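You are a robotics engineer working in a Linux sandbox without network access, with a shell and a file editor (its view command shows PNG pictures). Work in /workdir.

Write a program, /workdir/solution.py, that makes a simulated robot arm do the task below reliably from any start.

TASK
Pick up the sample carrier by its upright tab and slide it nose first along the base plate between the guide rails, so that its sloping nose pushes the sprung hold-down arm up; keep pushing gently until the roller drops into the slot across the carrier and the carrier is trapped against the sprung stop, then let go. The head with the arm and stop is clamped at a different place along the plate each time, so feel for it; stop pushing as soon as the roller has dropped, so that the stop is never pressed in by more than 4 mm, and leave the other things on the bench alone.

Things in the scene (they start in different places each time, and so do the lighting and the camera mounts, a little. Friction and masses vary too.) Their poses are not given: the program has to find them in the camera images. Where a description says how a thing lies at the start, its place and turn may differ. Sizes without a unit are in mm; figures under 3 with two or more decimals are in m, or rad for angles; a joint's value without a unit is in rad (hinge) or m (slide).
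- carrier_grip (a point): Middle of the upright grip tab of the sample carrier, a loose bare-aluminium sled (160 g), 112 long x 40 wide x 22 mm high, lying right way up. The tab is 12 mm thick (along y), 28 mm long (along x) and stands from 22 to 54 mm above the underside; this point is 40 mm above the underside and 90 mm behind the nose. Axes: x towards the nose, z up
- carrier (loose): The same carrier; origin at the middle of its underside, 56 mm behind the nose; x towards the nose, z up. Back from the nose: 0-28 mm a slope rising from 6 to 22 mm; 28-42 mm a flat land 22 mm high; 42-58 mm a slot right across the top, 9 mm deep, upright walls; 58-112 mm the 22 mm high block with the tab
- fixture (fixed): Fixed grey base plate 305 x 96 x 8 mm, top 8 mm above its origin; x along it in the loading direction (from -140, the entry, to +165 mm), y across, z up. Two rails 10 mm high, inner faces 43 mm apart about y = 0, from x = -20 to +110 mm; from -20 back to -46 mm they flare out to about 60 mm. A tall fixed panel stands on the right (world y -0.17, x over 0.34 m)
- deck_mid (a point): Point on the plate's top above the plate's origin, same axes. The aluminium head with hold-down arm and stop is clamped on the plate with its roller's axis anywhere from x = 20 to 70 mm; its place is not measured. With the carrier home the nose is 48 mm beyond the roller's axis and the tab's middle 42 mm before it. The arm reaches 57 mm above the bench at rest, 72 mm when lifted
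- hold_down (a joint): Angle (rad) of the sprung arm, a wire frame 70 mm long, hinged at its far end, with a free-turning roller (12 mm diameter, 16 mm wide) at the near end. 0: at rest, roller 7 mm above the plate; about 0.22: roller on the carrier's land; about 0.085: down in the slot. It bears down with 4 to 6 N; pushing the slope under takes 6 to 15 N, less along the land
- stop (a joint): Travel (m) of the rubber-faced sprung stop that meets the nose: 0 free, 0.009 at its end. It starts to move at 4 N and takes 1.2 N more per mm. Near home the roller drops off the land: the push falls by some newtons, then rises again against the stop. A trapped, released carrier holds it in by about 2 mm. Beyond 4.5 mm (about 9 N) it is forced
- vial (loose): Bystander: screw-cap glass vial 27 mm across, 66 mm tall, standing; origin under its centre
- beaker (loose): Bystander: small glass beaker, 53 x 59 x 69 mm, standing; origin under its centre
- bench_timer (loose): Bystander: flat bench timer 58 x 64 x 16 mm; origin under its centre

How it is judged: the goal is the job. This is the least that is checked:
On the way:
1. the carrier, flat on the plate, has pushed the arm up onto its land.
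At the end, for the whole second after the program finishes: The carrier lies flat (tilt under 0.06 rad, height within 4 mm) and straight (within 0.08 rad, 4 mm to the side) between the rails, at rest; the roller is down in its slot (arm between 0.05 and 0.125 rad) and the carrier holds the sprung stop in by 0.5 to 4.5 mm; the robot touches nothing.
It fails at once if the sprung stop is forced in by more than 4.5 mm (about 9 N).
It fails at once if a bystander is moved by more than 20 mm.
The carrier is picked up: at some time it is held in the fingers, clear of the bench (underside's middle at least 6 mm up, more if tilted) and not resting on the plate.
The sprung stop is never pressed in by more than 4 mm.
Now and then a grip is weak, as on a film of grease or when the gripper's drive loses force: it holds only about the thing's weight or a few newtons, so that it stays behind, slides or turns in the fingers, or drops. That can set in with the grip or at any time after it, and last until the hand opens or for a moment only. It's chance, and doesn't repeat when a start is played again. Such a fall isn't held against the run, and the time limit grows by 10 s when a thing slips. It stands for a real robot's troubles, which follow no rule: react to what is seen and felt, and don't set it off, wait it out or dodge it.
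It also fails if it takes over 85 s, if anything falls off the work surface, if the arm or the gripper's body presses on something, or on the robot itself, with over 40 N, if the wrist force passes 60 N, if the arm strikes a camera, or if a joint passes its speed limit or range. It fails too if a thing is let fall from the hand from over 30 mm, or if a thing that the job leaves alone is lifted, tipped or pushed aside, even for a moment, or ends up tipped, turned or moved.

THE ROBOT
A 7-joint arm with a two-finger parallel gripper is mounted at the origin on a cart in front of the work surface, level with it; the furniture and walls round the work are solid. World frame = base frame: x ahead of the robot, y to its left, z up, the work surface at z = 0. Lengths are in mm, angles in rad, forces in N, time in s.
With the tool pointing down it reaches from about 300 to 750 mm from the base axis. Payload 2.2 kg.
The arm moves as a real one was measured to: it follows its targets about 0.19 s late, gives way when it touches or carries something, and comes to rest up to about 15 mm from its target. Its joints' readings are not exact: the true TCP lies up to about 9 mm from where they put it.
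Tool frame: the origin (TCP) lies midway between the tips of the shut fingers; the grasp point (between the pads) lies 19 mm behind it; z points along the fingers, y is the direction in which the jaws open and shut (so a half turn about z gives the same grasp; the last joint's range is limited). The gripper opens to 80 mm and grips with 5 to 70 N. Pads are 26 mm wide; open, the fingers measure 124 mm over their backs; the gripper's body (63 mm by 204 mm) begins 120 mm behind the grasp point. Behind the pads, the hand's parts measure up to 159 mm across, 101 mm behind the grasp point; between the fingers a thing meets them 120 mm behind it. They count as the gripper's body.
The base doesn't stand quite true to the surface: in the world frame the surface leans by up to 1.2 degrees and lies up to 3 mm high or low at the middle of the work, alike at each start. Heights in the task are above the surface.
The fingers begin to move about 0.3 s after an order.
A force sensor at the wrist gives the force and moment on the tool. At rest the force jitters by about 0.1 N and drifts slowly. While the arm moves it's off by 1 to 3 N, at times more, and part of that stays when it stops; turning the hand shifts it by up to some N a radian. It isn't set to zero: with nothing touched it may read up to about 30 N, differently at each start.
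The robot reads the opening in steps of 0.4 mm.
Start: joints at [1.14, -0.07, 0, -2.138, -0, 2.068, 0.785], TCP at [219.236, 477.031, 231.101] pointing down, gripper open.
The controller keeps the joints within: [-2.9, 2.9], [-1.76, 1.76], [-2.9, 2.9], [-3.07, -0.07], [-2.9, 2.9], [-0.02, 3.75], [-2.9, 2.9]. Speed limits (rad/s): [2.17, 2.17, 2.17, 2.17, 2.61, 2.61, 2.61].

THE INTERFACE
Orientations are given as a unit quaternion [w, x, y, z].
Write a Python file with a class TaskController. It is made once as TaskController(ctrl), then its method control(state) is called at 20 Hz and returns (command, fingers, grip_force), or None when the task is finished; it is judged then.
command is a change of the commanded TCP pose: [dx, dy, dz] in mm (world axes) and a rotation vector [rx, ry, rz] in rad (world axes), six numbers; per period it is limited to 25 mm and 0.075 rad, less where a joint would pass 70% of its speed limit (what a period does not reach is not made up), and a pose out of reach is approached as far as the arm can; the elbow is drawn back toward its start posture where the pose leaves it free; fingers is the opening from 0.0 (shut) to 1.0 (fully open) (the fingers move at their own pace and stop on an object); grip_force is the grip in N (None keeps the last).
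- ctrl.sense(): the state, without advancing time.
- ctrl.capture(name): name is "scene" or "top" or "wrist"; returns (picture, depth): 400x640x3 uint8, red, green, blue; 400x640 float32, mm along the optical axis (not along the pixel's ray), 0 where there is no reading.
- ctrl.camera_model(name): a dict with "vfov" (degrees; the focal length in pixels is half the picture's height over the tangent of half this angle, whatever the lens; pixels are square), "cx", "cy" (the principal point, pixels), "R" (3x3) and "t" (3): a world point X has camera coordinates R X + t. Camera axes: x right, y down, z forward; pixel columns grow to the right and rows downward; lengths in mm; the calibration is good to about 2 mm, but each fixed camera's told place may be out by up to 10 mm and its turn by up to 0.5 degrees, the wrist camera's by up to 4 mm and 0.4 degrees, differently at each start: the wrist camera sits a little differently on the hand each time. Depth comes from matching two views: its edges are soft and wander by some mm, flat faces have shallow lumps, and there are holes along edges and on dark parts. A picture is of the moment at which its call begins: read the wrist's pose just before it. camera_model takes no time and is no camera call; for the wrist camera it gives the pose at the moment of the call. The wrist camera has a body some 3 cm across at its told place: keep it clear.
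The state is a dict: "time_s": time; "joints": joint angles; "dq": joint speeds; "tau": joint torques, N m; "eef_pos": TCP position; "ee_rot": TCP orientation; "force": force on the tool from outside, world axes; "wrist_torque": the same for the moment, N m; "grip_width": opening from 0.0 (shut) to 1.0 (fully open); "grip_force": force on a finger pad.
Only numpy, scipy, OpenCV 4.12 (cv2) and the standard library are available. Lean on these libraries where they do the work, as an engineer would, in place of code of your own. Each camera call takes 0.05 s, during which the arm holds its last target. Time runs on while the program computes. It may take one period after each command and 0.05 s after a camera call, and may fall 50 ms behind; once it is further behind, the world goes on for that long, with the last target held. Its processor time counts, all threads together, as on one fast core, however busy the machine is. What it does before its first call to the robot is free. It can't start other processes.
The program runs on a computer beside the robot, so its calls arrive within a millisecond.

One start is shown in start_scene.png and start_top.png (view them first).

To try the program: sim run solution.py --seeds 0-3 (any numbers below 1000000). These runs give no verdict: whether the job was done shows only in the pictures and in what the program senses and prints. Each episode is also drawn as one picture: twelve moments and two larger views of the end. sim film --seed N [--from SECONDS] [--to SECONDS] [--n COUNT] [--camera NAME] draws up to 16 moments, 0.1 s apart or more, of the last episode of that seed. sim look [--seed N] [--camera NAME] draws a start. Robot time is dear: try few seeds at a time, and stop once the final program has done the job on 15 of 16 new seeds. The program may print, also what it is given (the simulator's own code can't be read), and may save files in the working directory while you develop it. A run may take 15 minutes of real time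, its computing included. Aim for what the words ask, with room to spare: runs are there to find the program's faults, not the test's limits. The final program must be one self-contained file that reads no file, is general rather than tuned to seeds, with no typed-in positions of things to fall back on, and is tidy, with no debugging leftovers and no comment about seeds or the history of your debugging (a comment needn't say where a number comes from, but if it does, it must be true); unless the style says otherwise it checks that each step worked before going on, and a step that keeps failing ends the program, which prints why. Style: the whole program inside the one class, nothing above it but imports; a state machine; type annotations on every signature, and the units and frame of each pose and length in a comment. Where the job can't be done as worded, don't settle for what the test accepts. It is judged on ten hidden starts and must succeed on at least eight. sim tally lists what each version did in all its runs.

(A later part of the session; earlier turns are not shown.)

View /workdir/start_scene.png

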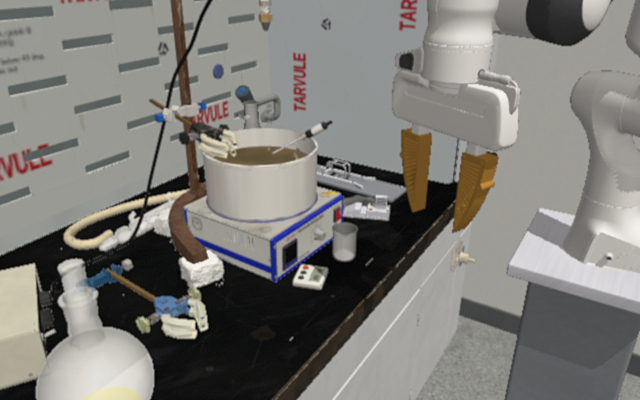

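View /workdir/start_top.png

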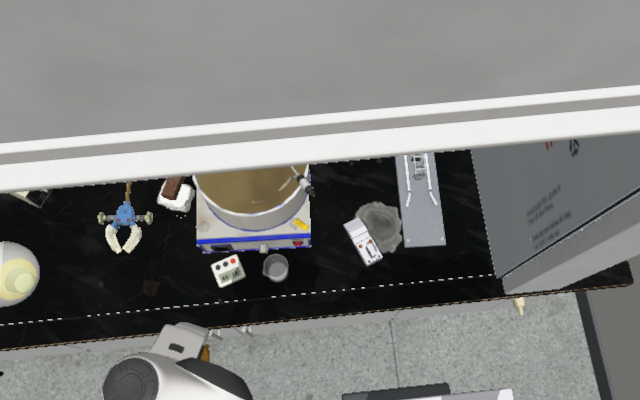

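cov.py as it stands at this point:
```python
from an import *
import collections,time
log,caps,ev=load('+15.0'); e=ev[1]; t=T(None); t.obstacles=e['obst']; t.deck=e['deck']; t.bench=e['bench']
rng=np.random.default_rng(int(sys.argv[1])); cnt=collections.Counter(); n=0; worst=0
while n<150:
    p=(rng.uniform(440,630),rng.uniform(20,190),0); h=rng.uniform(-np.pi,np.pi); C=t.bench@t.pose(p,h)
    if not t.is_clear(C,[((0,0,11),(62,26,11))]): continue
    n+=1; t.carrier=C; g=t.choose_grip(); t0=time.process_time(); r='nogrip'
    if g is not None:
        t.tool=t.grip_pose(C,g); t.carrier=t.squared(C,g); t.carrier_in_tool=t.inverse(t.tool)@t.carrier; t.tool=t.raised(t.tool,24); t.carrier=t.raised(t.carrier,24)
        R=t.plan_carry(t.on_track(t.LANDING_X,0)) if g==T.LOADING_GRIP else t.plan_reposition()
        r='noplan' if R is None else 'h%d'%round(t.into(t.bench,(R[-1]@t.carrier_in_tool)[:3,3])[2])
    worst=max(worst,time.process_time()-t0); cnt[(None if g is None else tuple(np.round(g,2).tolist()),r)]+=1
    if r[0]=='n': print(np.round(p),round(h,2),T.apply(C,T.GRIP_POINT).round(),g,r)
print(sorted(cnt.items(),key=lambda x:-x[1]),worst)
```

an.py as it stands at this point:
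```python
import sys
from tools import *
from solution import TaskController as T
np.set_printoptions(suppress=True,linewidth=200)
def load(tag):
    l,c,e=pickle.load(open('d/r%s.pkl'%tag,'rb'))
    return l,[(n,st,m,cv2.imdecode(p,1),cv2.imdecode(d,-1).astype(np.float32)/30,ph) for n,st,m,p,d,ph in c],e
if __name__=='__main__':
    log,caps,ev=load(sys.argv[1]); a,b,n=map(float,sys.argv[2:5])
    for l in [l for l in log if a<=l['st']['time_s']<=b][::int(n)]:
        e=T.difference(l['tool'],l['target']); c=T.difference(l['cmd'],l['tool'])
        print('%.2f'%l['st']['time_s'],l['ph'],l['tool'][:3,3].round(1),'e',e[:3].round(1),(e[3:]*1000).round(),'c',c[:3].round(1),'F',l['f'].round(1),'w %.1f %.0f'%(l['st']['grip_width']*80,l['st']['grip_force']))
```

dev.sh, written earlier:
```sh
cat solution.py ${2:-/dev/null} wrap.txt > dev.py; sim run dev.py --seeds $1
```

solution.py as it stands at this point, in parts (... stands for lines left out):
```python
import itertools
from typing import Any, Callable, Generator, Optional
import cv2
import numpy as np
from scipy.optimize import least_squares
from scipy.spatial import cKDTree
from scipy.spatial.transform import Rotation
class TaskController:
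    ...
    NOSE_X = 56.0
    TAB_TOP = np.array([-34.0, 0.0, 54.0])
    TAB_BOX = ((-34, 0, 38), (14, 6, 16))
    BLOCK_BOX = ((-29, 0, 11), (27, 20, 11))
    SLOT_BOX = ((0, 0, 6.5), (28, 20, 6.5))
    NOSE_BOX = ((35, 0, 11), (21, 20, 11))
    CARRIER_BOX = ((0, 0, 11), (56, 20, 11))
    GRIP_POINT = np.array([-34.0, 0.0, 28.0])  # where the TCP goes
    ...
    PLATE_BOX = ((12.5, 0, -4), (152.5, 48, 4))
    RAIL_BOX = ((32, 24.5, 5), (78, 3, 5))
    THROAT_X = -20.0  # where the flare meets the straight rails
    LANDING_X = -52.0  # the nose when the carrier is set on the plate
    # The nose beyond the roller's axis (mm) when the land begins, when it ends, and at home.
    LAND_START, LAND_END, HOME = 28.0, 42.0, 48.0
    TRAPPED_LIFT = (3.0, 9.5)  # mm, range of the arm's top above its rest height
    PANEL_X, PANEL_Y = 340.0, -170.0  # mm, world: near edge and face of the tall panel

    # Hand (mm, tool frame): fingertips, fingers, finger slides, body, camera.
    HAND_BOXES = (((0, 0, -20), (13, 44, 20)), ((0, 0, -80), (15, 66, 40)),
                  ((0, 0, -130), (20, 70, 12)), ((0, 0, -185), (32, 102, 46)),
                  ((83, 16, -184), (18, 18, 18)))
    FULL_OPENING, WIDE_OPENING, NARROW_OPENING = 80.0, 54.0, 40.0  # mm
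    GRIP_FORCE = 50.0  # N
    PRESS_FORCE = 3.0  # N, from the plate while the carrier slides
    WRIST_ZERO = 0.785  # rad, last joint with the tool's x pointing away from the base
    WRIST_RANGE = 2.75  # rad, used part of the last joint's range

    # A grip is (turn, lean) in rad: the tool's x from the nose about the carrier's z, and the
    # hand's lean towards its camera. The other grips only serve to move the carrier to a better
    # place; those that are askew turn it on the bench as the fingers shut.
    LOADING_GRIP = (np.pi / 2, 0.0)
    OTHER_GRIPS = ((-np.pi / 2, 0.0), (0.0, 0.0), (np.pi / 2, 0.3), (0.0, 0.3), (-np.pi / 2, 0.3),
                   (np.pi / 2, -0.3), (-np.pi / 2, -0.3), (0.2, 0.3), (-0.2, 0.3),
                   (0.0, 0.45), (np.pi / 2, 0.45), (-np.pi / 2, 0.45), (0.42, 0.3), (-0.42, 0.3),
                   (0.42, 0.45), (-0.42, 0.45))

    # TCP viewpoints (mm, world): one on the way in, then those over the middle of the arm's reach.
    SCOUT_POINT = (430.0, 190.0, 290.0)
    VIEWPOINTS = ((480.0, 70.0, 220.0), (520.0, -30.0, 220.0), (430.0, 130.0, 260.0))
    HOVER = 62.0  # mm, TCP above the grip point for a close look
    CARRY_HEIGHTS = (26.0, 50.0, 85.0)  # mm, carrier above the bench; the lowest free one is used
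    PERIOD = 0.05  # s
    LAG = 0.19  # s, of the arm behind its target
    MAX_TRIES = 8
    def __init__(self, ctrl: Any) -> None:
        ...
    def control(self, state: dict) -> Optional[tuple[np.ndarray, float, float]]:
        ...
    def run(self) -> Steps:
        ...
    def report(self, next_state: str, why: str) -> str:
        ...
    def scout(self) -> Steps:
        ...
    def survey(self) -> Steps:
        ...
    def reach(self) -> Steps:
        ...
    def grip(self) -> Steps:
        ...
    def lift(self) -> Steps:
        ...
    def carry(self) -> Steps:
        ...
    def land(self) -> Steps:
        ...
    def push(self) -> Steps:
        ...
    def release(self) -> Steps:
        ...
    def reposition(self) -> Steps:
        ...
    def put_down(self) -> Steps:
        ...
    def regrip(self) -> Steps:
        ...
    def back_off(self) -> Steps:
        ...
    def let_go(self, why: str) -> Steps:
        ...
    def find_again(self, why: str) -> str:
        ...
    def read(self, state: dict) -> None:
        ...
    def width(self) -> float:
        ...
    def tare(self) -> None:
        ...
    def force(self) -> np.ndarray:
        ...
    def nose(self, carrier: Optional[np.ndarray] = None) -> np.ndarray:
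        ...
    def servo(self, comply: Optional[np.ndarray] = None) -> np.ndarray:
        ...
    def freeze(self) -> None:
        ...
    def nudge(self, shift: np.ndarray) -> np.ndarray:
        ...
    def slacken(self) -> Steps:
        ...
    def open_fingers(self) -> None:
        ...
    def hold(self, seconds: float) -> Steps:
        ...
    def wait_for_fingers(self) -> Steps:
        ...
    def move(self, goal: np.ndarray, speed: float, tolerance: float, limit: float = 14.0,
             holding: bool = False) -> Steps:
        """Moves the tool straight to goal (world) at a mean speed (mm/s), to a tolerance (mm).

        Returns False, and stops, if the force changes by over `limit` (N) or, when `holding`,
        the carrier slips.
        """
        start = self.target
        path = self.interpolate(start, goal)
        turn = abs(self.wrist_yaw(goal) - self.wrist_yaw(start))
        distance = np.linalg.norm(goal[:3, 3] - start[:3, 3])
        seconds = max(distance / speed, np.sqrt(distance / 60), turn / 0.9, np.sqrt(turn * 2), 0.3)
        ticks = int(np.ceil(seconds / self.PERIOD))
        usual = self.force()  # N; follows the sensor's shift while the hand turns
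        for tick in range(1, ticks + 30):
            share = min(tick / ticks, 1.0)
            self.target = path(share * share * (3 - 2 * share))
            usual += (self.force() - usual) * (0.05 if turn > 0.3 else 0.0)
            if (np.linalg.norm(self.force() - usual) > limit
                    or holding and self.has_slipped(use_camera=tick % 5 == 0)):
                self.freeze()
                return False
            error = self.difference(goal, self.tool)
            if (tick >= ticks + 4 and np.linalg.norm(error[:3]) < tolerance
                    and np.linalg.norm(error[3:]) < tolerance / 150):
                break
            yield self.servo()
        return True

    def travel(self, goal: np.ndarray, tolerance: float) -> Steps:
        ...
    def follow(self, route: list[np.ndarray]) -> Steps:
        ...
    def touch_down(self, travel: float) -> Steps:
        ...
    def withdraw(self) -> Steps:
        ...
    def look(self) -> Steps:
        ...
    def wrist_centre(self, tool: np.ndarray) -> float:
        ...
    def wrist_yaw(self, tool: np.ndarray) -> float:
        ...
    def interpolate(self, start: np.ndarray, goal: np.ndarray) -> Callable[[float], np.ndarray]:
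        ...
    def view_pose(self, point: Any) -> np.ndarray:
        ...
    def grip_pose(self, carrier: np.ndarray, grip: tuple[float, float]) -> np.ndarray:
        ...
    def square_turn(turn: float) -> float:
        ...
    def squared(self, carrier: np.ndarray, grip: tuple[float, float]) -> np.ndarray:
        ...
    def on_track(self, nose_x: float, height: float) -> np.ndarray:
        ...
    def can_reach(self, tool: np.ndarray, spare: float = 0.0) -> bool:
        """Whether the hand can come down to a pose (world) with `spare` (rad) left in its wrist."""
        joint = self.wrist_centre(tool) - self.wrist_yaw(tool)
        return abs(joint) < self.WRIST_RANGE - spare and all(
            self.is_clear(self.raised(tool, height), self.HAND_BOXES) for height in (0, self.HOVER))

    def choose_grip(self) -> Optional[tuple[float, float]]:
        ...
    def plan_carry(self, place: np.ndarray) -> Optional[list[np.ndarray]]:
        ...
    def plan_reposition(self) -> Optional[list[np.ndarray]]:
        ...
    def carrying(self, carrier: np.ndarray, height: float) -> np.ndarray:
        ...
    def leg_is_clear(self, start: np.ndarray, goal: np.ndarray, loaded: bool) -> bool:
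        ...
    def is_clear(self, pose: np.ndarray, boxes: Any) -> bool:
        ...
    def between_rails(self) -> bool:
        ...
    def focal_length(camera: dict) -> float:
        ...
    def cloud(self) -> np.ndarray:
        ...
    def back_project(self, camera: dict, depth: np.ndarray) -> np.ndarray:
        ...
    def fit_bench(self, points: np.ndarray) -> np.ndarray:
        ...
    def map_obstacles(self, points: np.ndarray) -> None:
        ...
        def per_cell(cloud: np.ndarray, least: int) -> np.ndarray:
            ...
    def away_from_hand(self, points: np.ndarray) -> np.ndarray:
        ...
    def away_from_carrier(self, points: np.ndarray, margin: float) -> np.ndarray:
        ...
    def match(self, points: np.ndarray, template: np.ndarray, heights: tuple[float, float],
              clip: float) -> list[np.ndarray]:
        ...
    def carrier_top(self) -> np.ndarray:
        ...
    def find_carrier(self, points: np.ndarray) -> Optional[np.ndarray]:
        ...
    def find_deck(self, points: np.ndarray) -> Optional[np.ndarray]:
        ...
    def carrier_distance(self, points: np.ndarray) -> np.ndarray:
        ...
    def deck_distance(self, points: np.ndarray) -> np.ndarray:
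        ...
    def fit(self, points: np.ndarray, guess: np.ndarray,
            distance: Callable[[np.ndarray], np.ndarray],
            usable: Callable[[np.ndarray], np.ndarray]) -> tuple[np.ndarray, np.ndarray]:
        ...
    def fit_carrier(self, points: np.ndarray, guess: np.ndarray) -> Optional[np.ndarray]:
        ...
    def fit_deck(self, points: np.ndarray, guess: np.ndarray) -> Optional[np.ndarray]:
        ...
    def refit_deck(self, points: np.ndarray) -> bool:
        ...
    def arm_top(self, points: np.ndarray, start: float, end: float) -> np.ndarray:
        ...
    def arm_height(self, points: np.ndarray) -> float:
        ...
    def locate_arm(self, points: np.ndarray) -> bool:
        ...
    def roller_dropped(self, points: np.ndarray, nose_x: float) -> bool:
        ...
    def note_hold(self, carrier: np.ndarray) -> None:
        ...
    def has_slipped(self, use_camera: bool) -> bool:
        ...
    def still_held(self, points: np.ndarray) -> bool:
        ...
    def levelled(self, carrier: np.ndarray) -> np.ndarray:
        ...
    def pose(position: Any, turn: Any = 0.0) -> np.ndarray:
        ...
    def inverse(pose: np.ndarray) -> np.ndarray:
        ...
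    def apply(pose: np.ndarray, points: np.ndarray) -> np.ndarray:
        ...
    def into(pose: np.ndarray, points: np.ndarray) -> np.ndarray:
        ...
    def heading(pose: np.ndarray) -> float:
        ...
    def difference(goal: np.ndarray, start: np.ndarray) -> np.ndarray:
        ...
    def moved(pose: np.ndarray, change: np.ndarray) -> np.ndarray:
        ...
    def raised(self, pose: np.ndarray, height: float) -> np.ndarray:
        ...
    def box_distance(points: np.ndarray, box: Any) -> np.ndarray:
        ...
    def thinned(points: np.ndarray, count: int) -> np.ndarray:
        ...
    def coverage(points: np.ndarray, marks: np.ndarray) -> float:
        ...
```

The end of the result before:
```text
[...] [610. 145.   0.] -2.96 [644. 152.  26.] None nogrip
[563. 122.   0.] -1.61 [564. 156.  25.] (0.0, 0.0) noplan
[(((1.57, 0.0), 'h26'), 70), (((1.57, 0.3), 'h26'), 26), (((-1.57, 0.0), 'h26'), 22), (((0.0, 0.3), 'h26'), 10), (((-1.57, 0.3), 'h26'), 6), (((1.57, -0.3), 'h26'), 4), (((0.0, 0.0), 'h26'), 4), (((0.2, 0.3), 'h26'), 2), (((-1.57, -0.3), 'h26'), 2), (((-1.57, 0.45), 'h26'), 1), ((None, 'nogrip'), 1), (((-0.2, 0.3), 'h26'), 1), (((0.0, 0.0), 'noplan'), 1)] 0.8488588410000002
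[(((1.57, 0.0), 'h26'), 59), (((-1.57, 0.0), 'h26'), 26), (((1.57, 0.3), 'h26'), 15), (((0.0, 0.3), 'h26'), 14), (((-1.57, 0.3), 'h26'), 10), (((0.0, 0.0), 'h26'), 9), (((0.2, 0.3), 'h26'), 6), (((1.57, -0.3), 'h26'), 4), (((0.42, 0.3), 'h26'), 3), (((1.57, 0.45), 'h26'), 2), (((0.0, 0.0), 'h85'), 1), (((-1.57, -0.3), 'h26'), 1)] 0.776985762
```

```bash
cd /workdir; python3 - <<'E'
s=open('solution.py').read()
def rep(a,b):
    global s
    assert s.count(a)==1,a
    s=s.replace(a,b)
rep('''    # Hand (mm, tool frame): fingertips, fingers, finger slides, body, camera.
    HAND_BOXES = (((0, 0, -20), (13, 44, 20)), ((0, 0, -80), (15, 66, 40)),
                  ((0, 0, -130), (20, 70, 12)), ((0, 0, -185), (32, 102, 46)),
                  ((83, 16, -184), (18, 18, 18)))''','''    # Hand (mm, tool frame): the tapering fingers in three parts, finger slides, body, camera.
    HAND_BOXES = (((0, 0, -20), (13, 44, 20)), ((0, 0, -55), (13, 56, 15)),
                  ((0, 0, -95), (15, 66, 25)), ((0, 0, -130), (20, 70, 12)),
                  ((0, 0, -185), (32, 102, 46)), ((83, 16, -184), (18, 18, 18)))''')
rep('''            self.is_clear(self.raised(tool, height), self.HAND_BOXES) for height in (0, self.HOVER))''','''            self.is_clear(self.raised(tool, height), self.HAND_BOXES)
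            for height in (0, self.CARRY_HEIGHTS[0], self.HOVER))''')
rep('''                   (0.42, 0.45), (-0.42, 0.45))''','''                   (0.2, 0.45), (-0.2, 0.45), (0.42, 0.45), (-0.42, 0.45), (0.42, 0.0), (-0.42, 0.0))''')
rep("(0.42, 0.45), (-0.42, 0.45), (0.42, 0.0), (-0.42, 0.0))","(0.42, 0.45), (-0.42, 0.45),\n                   (0.42, 0.0), (-0.42, 0.0))")
open('solution.py','w').write(s)
E
for i in 1 2 3 4; do OMP_NUM_THREADS=1 python3 cov.py $i > c$i.txt & done; wait; cat c?.txt | grep -v '^\[(('; awk 'length>100' solution.py; bash dev.sh 102,35
```

```text
[625. 162.   0.] -3.08 [658. 165.  26.] None nogrip
[628. 171.   0.] 3.14 [662. 171.  26.] None nogrip
[483. 188.   0.] 2.54 [511. 169.  25.] None nogrip
[628. 184.   0.] 3.07 [662. 182.  25.] None nogrip
[530. 169.   0.] -0.47 [500. 184.  25.] None nogrip
[626. 159.   0.] 3.12 [660. 159.  26.] None nogrip
seed 102: ran (57.73 s, 1.23 s of it while the program computed)
  peaks (forces smoothed over 0.04 s; joint_speed as a share of its limit): {'wrist_N': 5.34, 'joint_speed': 0.69}
  printed:
      2.7 s: surroundings recorded -> survey
      4.5 s: carrier and fixture found -> reach
     10.2 s: fingers around the tab -> grip
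     11.1 s: tab gripped -> lift
     12.4 s: carrier lifted -> reposition
     14.1 s: carrier placed for the loading grip -> put_down
     19.6 s: carrier put down -> reach
     30.4 s: fingers around the tab -> grip
     31.3 s: tab gripped -> lift
     32.5 s: carrier lifted -> carry
     36.6 s: above the plate -> land
     39.2 s: carrier on the plate -> push
     52.7 s: roller dropped 47.4 mm in -> release
     55.8 s: the carrier is trapped and the hand is clear -> done
    tag +15.0
seed 35: ran (53.97 s, 1.47 s of it while the program computed)
  peaks (forces smoothed over 0.04 s; joint_speed as a share of its limit): {'wrist_N': 5.66, 'joint_speed': 0.56}
  printed:
      2.7 s: surroundings recorded -> survey
      4.5 s: carrier and fixture found -> reach
     11.9 s: fingers around the tab -> grip
     12.8 s: tab gripped -> lift
     14.1 s: carrier lifted -> reposition
     16.2 s: carrier placed for the loading grip -> put_down
     21.6 s: carrier put down -> reach
     27.6 s: fingers around the tab -> grip
     28.4 s: tab gripped -> lift
     29.7 s: carrier lifted -> carry
     33.9 s: above the plate -> land
     36.8 s: carrier on the plate -> push
     48.9 s: roller dropped 47.4 mm in -> release
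     52.0 s: the carrier is trapped and the hand is clear -> done
    tag -8.6
seed 35 drawn, picture: /workdir/pics/film_72_35.png
seed 102 drawn, picture: /workdir/pics/film_72_102.png
2 run
```

```bash
cd /workdir; python3 - <<'E'
from an import *
for tag in ('+15.0','-8.6'):
    log,caps,ev=load(tag); dq=np.array([l['st']['dq'] for l in log])/[2.17,2.17,2.17,2.17,2.61,2.61,2.61]; q=np.array([l['st']['joints'] for l in log])
    i=abs(dq).max(1).argmax(); print(tag,abs(dq).max(0).round(2),log[i]['st']['time_s'],log[i]['ph'],q.min(0).round(2),q.max(0).round(2))
    L=[l for l in log if l['ph']=='push']
    print([T.difference(l['cmd'],l['tool']).round(2).tolist() for l in L[70:90:10]])
    F=np.array([l['st']['force'] for l in log if l['ph']=='release']); print('release F range',np.ptp(F[15:],axis=0).round(1))
    print(np.array([l['nose'][0] for l in log if l['ph']=='release'])[::4].round(1)-round(ev[-1]['roller'],1))
    print('nose y at throat',[l['nose'][1].round(1) for l in L if -24<l['nose'][0]<-18][::3])
E
```

View /workdir/pics/film_72_102.png

```text
+15.0 [0.12 0.15 0.1  0.18 0.2  0.18 0.69] 23.175 reach [-0.07 -0.33 -0.31 -2.58 -0.1   1.93 -1.16] [ 1.14  0.42  0.25 -2.    0.52  2.75  2.45]
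[[7.19, -1.4, -1.54, -0.0, 0.01, 0.01], [8.24, -2.06, -1.71, -0.0, 0.01, 0.01]]
release F range [0.8 0.7 1. ]
[47.5 47.5 47.4 47.4 47.4 47.4 47.4 47.6 48.1 48.5 47.9 47.2 47.2 47.4 47.2 47.1]
nose y at throat [np.float64(0.1), np.float64(0.1), np.float64(0.1), np.float64(0.2)]
-8.6 [0.15 0.21 0.1  0.26 0.23 0.25 0.55] 31.7917 carry [-0.2  -0.33 -0.31 -2.45 -0.1   1.91 -1.08] [ 1.14  0.64  0.08 -1.52  0.31  2.61  1.72]
[[8.21, 2.37, -1.92, 0.0, 0.01, -0.01], [8.59, 2.16, -2.18, 0.0, 0.01, -0.01]]
release F range [1.1 0.9 1.1]
[47.4 47.4 47.4 47.3 47.3 47.3 47.3 47.5 47.9 48.1 47.6 47.  47.1 47.2 47.1 46.9]
nose y at throat [np.float64(-0.1), np.float64(-0.0), np.float64(-0.0), np.float64(0.0)]
```

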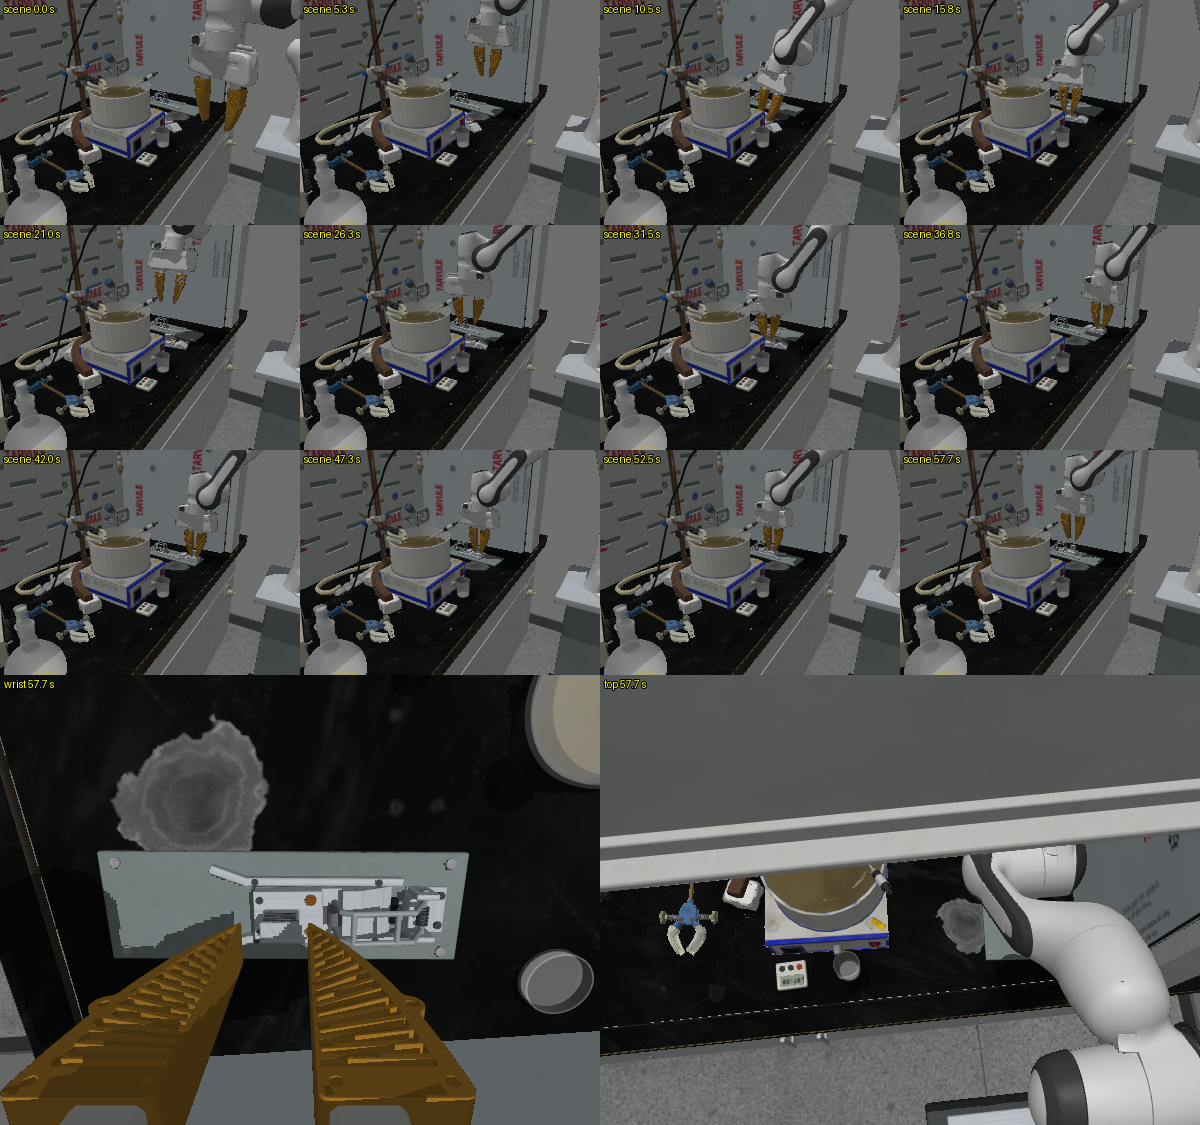

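```bash
cd /workdir; python3 - <<'E'
s=open('solution.py').read()
a='''        turn = abs(self.wrist_yaw(goal) - self.wrist_yaw(start))
        distance'''
assert s.count(a)==1
s=s.replace(a,'''        yaw = self.wrist_yaw(goal) - self.wrist_yaw(start)
        last_joint = self.wrist_centre(goal) - self.wrist_centre(start) - yaw
        turn = max(abs(yaw), abs(last_joint))  # rad
        distance''')
open('solution.py','w').write(s)
E
sim run solution.py --seeds 200-207 > f1.txt; grep -vE 'surroundings|found|fingers around|gripped|lifted -> carry|above the|on the plate|printed' f1.txt | sed 's/peaks (.*limit)//'
```

```text
seed 200: ran (55.58 s, 0.78 s of it while the program computed)
  : {'wrist_N': 5.82, 'joint_speed': 0.53}
     12.2 s: carrier lifted -> reposition
     13.4 s: carrier placed for the loading grip -> put_down
     19.0 s: carrier put down -> reach
     50.9 s: roller dropped 47.4 mm in -> release
     54.0 s: the carrier is trapped and the hand is clear -> done
seed 201: ran (35.39 s, 0.64 s of it while the program computed)
  : {'wrist_N': 5.85, 'joint_speed': 0.25}
     30.8 s: roller dropped 47.5 mm in -> release
     33.9 s: the carrier is trapped and the hand is clear -> done
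seed 202: ran (64.6 s, 1.05 s of it while the program computed)
  : {'wrist_N': 7.32, 'joint_speed': 0.48}
     14.7 s: carrier lifted -> reposition
     15.9 s: carrier placed for the loading grip -> put_down
     21.3 s: carrier put down -> reach
     46.7 s: the carrier is stuck (6 N) -> back_off
     48.4 s: backed off -> push
     60.0 s: roller dropped 47.3 mm in -> release
     63.0 s: the carrier is trapped and the hand is clear -> done
seed 203: ran (55.22 s, 0.82 s of it while the program computed)
  : {'wrist_N': 5.83, 'joint_speed': 0.58}
     11.9 s: carrier lifted -> reposition
     13.7 s: carrier placed for the loading grip -> put_down
     19.2 s: carrier put down -> reach
     50.6 s: roller dropped 47.5 mm in -> release
     53.7 s: the carrier is trapped and the hand is clear -> done
seed 204: ran (57.23 s, 1.02 s of it while the program computed)
  : {'wrist_N': 5.88, 'joint_speed': 0.52}
     16.5 s: carrier lifted -> reposition
     18.4 s: carrier placed for the loading grip -> put_down
     23.9 s: carrier put down -> reach
     52.6 s: roller dropped 47.4 mm in -> release
     55.7 s: the carrier is trapped and the hand is clear -> done
seed 205: ran (35.28 s, 0.73 s of it while the program computed)
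  : {'wrist_N': 5.58, 'joint_speed': 0.45}
     30.6 s: roller dropped 47.5 mm in -> release
     33.7 s: the carrier is trapped and the hand is clear -> done
seed 206: ran (57.06 s, 1.11 s of it while the program computed)
  : {'wrist_N': 5.74, 'joint_speed': 0.52}
     13.4 s: carrier lifted -> reposition
     15.1 s: carrier placed for the loading grip -> put_down
     20.3 s: carrier put down -> reach
     52.4 s: roller dropped 47.4 mm in -> release
     55.5 s: the carrier is trapped and the hand is clear -> done
seed 207: ran (50.78 s, 0.88 s of it while the program computed)
  : {'wrist_N': 5.93, 'joint_speed': 0.39}
     13.0 s: carrier lifted -> reposition
     15.5 s: carrier placed for the loading grip -> put_down
     20.7 s: carrier put down -> reach
     46.1 s: roller dropped 47.4 mm in -> release
     49.2 s: the carrier is trapped and the hand is clear -> done
seed 200 drawn, picture: /workdir/pics/film_80_200.png
seed 201 drawn, picture: /workdir/pics/film_80_201.png
seed 202 drawn, picture: /workdir/pics/film_80_202.png
seed 203 drawn, picture: /workdir/pics/film_80_203.png
seed 204 drawn, picture: /workdir/pics/film_80_204.png
seed 205 drawn, picture: /workdir/pics/film_80_205.png
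seed 206 drawn, picture: /workdir/pics/film_80_206.png
seed 207 drawn, picture: /workdir/pics/film_80_207.png
8 run
```

```bash
cd /workdir; sim run solution.py --seeds 208-215 > f2.txt; grep -vE 'surroundings|found|fingers around|gripped|lifted -> carry|above the|on the plate|printed|drawn' f2.txt | sed 's/peaks (.*limit)//'; python3 - <<'E'
import re,cv2,numpy as np
L=re.findall(r'seed (\d+) drawn, picture: (\S+)',open('f1.txt').read()+open('f2.txt').read()); A=[];B=[]
for n,f in L:
    I=cv2.imread(f); a=cv2.resize(I[820:1000,170:530],None,fx=1.35,fy=1.35); cv2.putText(a,n,(5,20),0,.7,(0,255,255),2); A.append(a)
    b=np.hstack([cv2.resize(I[60:200,60:230],None,fx=1.4,fy=1.4),cv2.resize(I[510:650,960:1130],None,fx=1.4,fy=1.4)]); cv2.putText(b,n,(5,20),0,.7,(0,255,255),2); B.append(b)
for X,f in((A,'a.png'),(B,'b.png')): cv2.imwrite(f,np.vstack([np.hstack(X[i:i+4]) for i in range(0,16,4)]))
E
```

View /workdir/a.png

View /workdir/b.png

```text
seed 208: ran (51.83 s, 1.27 s of it while the program computed)
  : {'wrist_N': 6.03, 'joint_speed': 0.52}
     14.7 s: carrier lifted -> reposition
     15.4 s: carrier placed for the loading grip -> put_down
     20.8 s: carrier put down -> reach
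     47.2 s: roller dropped 47.4 mm in -> release
     50.3 s: the carrier is trapped and the hand is clear -> done
seed 209: ran (34.05 s, 0.85 s of it while the program computed)
  : {'wrist_N': 5.99, 'joint_speed': 0.25}
     29.4 s: roller dropped 47.5 mm in -> release
     32.5 s: the carrier is trapped and the hand is clear -> done
seed 210: ran (34.53 s, 0.82 s of it while the program computed)
  : {'wrist_N': 6.18, 'joint_speed': 0.51}
     29.9 s: roller dropped 47.4 mm in -> release
     33.0 s: the carrier is trapped and the hand is clear -> done
seed 211: ran (40.64 s, 0.69 s of it while the program computed)
  : {'wrist_N': 5.62, 'joint_speed': 0.52}
     36.0 s: roller dropped 47.5 mm in -> release
     39.1 s: the carrier is trapped and the hand is clear -> done
seed 212: stopped at 95.01 s: out of time (95.01 s, 5.33 s of it while the program computed)
  : {'wrist_N': 3.95, 'joint_speed': 0.52}
     12.3 s: carrier lifted -> reposition
     12.3 s: no free place to turn the carrier -> put_down
     19.4 s: carrier put down -> reach
     25.5 s: carrier lifted -> reposition
     25.5 s: no free place to turn the carrier -> put_down
     33.2 s: carrier put down -> reach
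     39.4 s: carrier lifted -> reposition
     41.9 s: carrier placed for the loading grip -> put_down
     47.5 s: carrier put down -> reach
     63.1 s: the fixture or its arm is not in view -> put_down
     68.7 s: carrier put down -> reach
     74.9 s: the fixture or its arm is not in view -> put_down
     80.8 s: carrier put down -> reach
     88.7 s: the fixture or its arm is not in view -> put_down
     94.4 s: carrier put down -> reach
seed 213: ran (56.29 s, 0.89 s of it while the program computed)
  : {'wrist_N': 6.1, 'joint_speed': 0.47}
     14.9 s: carrier lifted -> reposition
     16.1 s: carrier placed for the loading grip -> put_down
     21.8 s: carrier put down -> reach
     51.7 s: roller dropped 47.4 mm in -> release
     54.8 s: the carrier is trapped and the hand is clear -> done
seed 214: ran (39.22 s, 0.57 s of it while the program computed)
  : {'wrist_N': 5.63, 'joint_speed': 0.52}
     34.6 s: roller dropped 47.4 mm in -> release
     37.7 s: the carrier is trapped and the hand is clear -> done
seed 215: ran (39.02 s, 0.72 s of it while the program computed)
  : {'wrist_N': 5.46, 'joint_speed': 0.52}
     34.3 s: roller dropped 47.5 mm in -> release
     37.4 s: the carrier is trapped and the hand is clear -> done
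8 run
```

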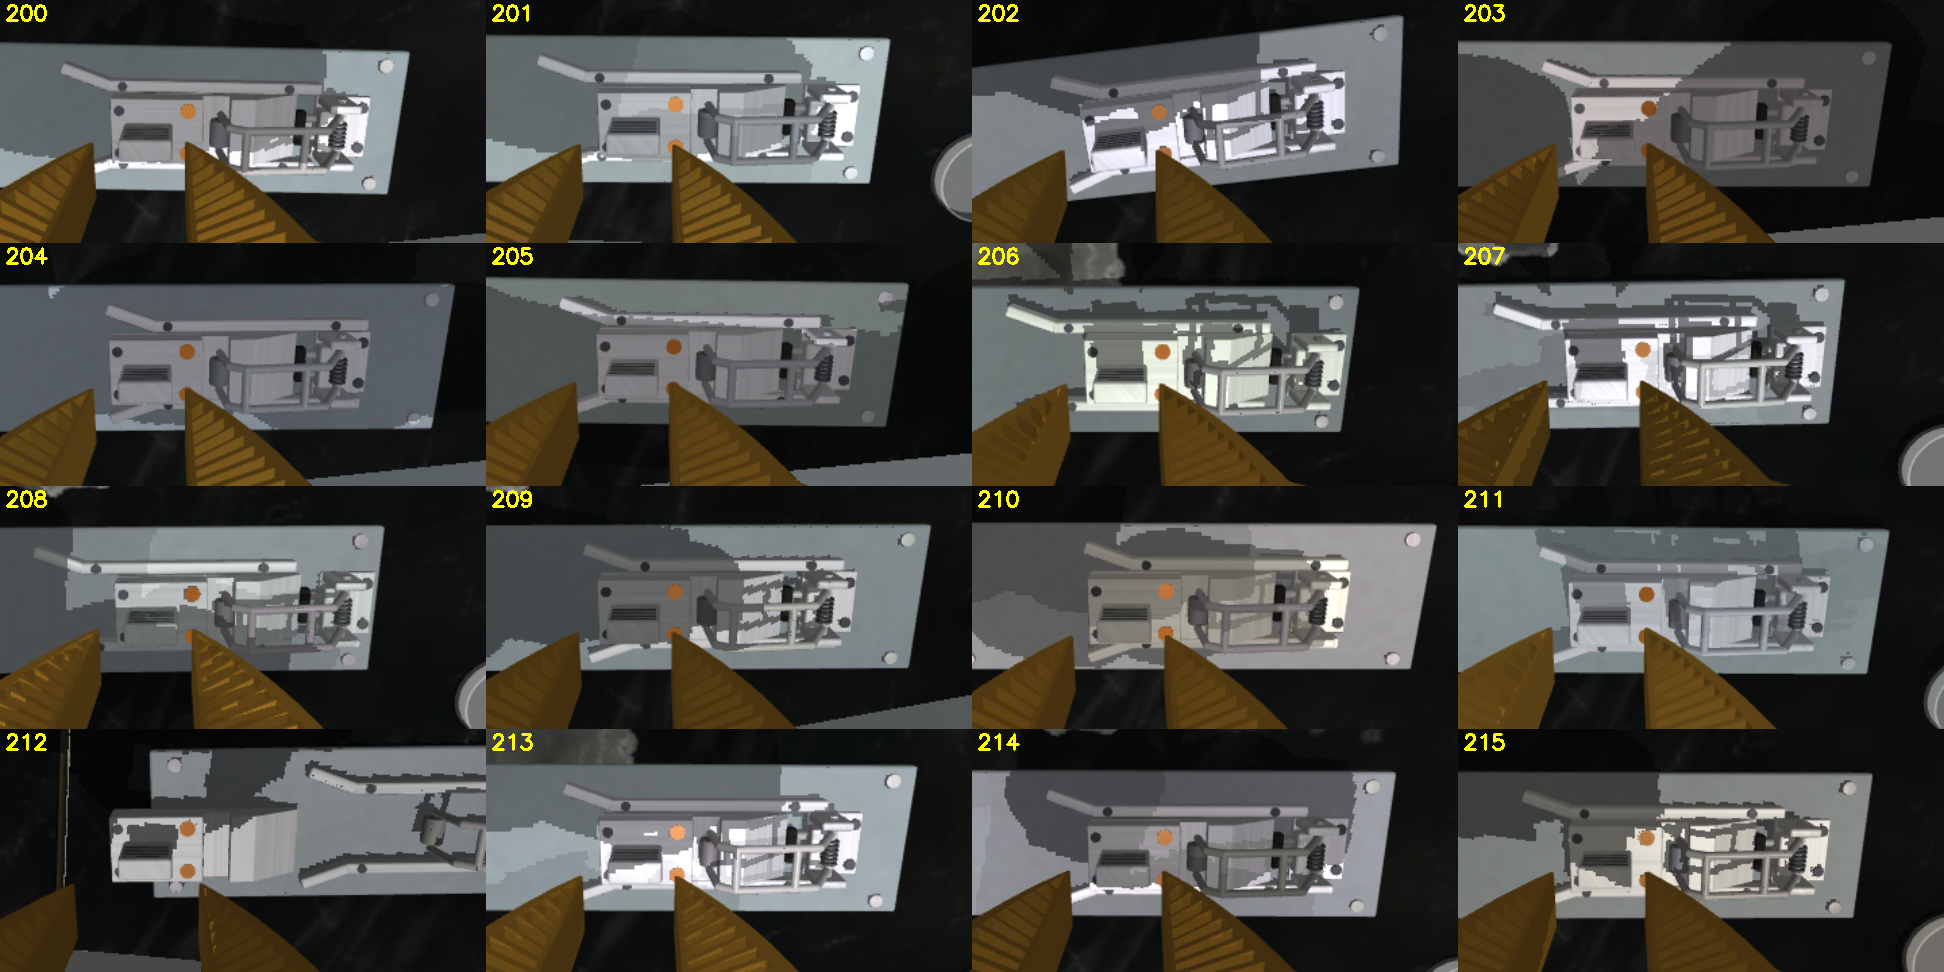

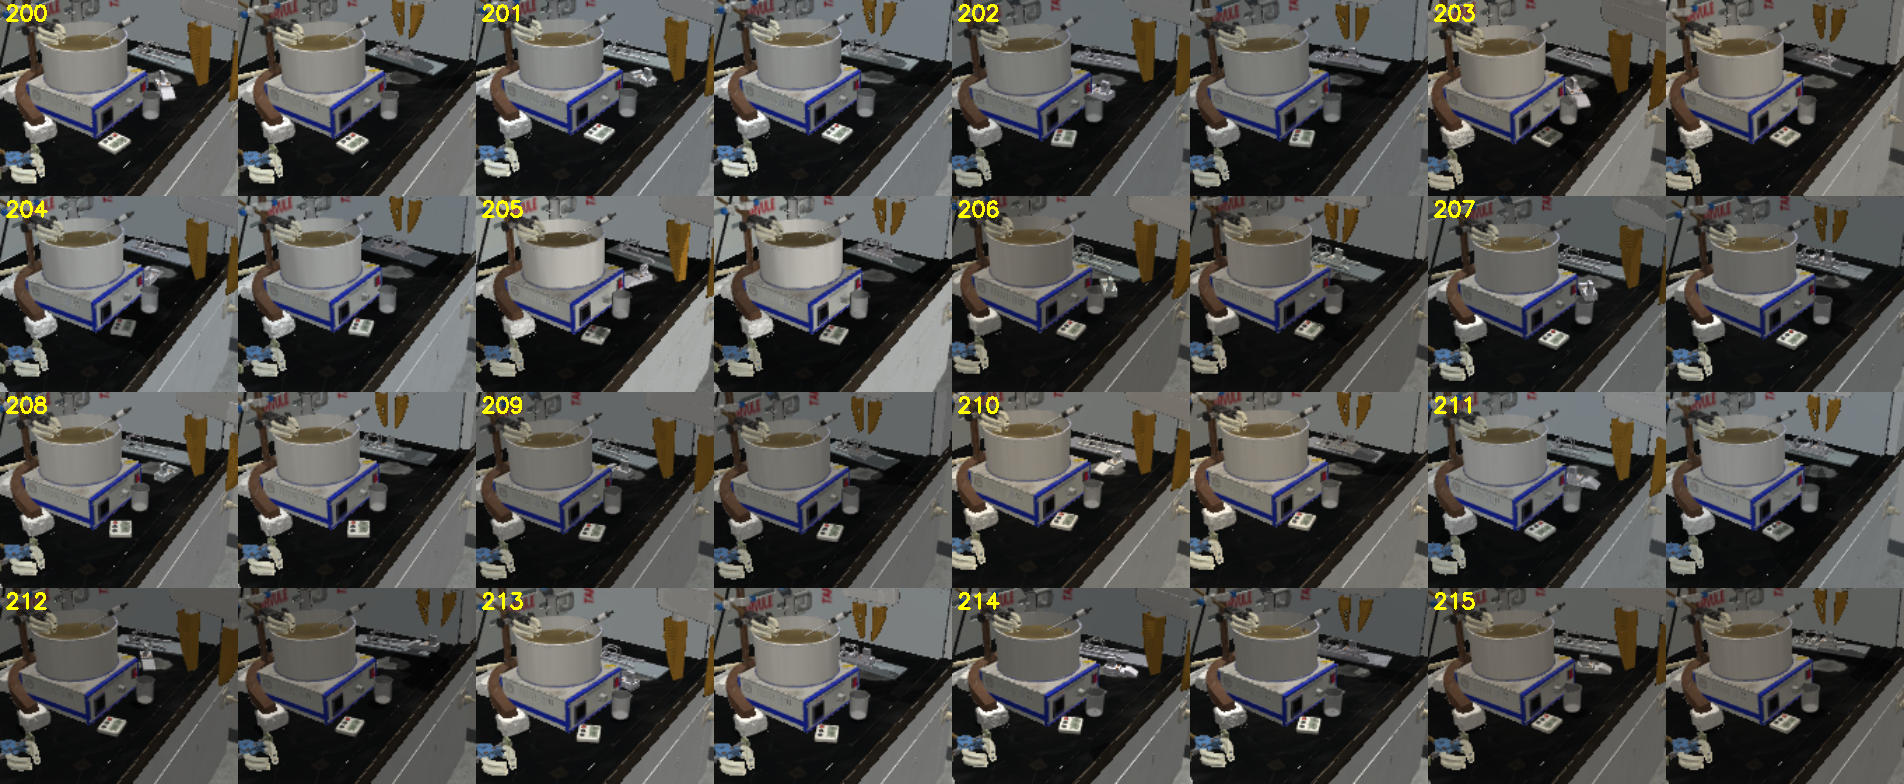

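```bash
cd /workdir; sim film --seed 212 --from 2.6 --to 66 --n 16 --camera wrist; sim film --seed 202 --from 28 --to 62 --n 12 --camera wrist; sim tally solution.py | tail -30; grep -A22 'seed 202: ran' f1.txt
```

```text
picture: /workdir/pics/part_2_212.png
picture: /workdir/pics/part_3_202.png
versions 1-3: 11 runs
version 4, dev.py: 1 runs, on seeds 0; peak wrist force 2 N, highest fall 0 mm, largest shift of a thing to be left alone 0 mm
version 5, dev.py: 2 runs, on seeds 0-1; peak wrist force 10 N, highest fall 0 mm, largest shift of a thing to be left alone 0 mm
version 6, probe2.py: 30 runs, on seeds 8-37; peak wrist force 0 N, highest fall 0 mm, largest shift of a thing to be left alone 0 mm
version 7, dev.py: 4 runs, on seeds 3,8,19,36; peak wrist force 7 N, highest fall 0 mm, largest shift of a thing to be left alone 0 mm
version 8, dev.py: 2 runs, on seeds 19,35; peak wrist force 6 N, highest fall 0 mm, largest shift of a thing to be left alone 0 mm
version 9, dev.py: 5 runs, on seeds 0-1,3,35-36; peak wrist force 13 N, highest fall 10 mm, largest shift of a thing to be left alone 0 mm
version 10, dev.py: 5 runs, on seeds 0-1,3,35-36; peak wrist force 12 N, highest fall 11 mm, largest shift of a thing to be left alone 0 mm
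version 11, dev.py: 1 runs, on seeds 1; peak wrist force 8 N, highest fall 0 mm, largest shift of a thing to be left alone 0 mm
version 12, solution.py: 8 runs, on seeds 100-107; peak wrist force 6 N, highest fall 0 mm, largest shift of a thing to be left alone 0 mm
version 13, dev.py: 1 runs, on seeds 102; peak wrist force 1 N, highest fall 0 mm, largest shift of a thing to be left alone 0 mm
version 14, dev.py: 2 runs, on seeds 35,102; peak wrist force 6 N, highest fall 0 mm, largest shift of a thing to be left alone 0 mm
version 15, solution.py as it stands: 16 runs, on seeds 200-215; peak wrist force 7 N, highest fall 0 mm, largest shift of a thing to be left alone 0 mm
seed 202: ran (64.6 s, 1.05 s of it while the program computed)
  peaks (forces smoothed over 0.04 s; joint_speed as a share of its limit): {'wrist_N': 7.32, 'joint_speed': 0.48}
  printed:
      2.7 s: surroundings recorded -> survey
      4.5 s: carrier and fixture found -> reach
     12.4 s: fingers around the tab -> grip
     13.3 s: tab gripped -> lift
     14.7 s: carrier lifted -> reposition
     15.9 s: carrier placed for the loading grip -> put_down
     21.3 s: carrier put down -> reach
     32.3 s: fingers around the tab -> grip
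     33.1 s: tab gripped -> lift
     34.1 s: carrier lifted -> carry
     38.1 s: above the plate -> land
     43.0 s: carrier on the plate -> push
     46.7 s: the carrier is stuck (6 N) -> back_off
     48.4 s: backed off -> push
     60.0 s: roller dropped 47.3 mm in -> release
     63.0 s: the carrier is trapped and the hand is clear -> done
seed 203: ran (55.22 s, 0.82 s of it while the program computed)
  peaks (forces smoothed over 0.04 s; joint_speed as a share of its limit): {'wrist_N': 5.83, 'joint_speed': 0.58}
  printed:
      2.7 s: surroundings recorded -> survey
```

View /workdir/pics/part_2_212.png

View /workdir/pics/part_3_202.png

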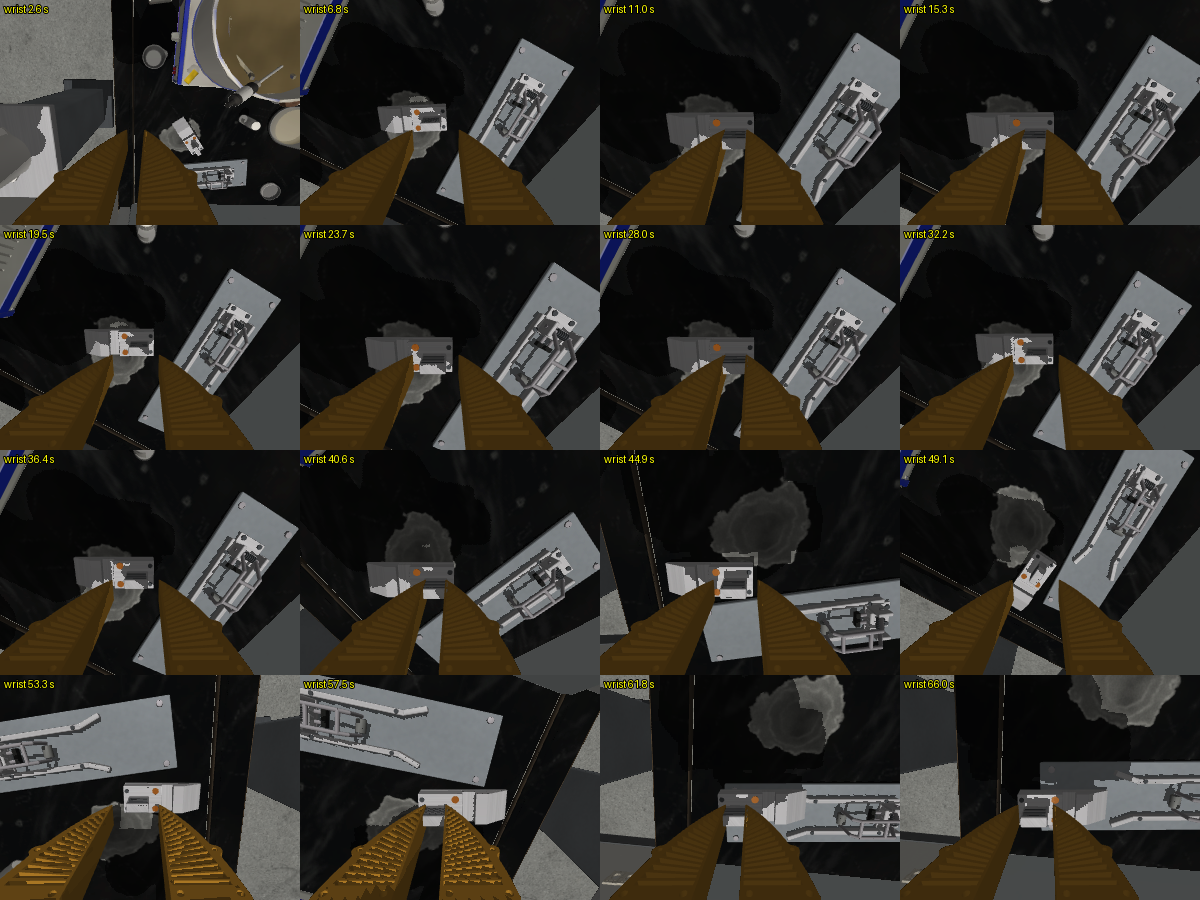

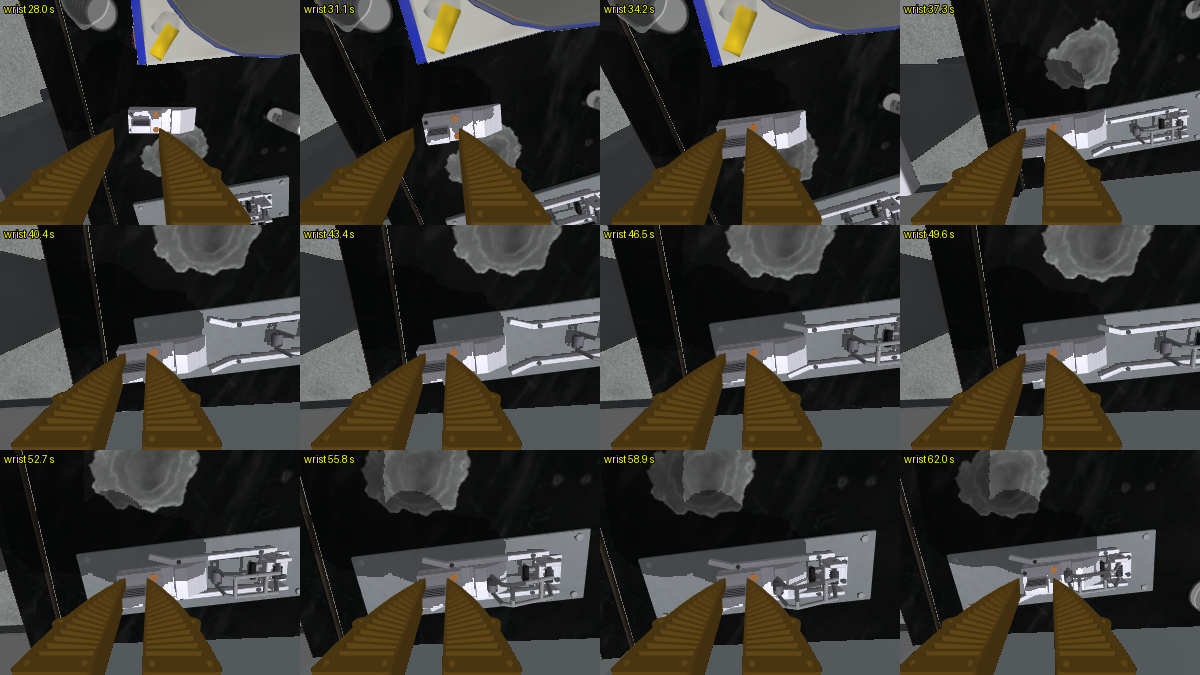

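```bash
cd /workdir; rm -rf d __pycache__ probe?.py v?.py an.py ims.py off.py ob.py push.py why.py cov.py t1.py salv.py ident.py tools.py dev.py dev.sh *.txt a.png b.png c.png; ls; grep -niE 'seed|debug|open\(' solution.py; sim tally solution.py | tail -1
```

```text
pics
solution.py
start_scene.png
start_top.png
version 15, solution.py as it stands: 16 runs, on seeds 200-215; peak wrist force 7 N, highest fall 0 mm, largest shift of a thing to be left alone 0 mm
```

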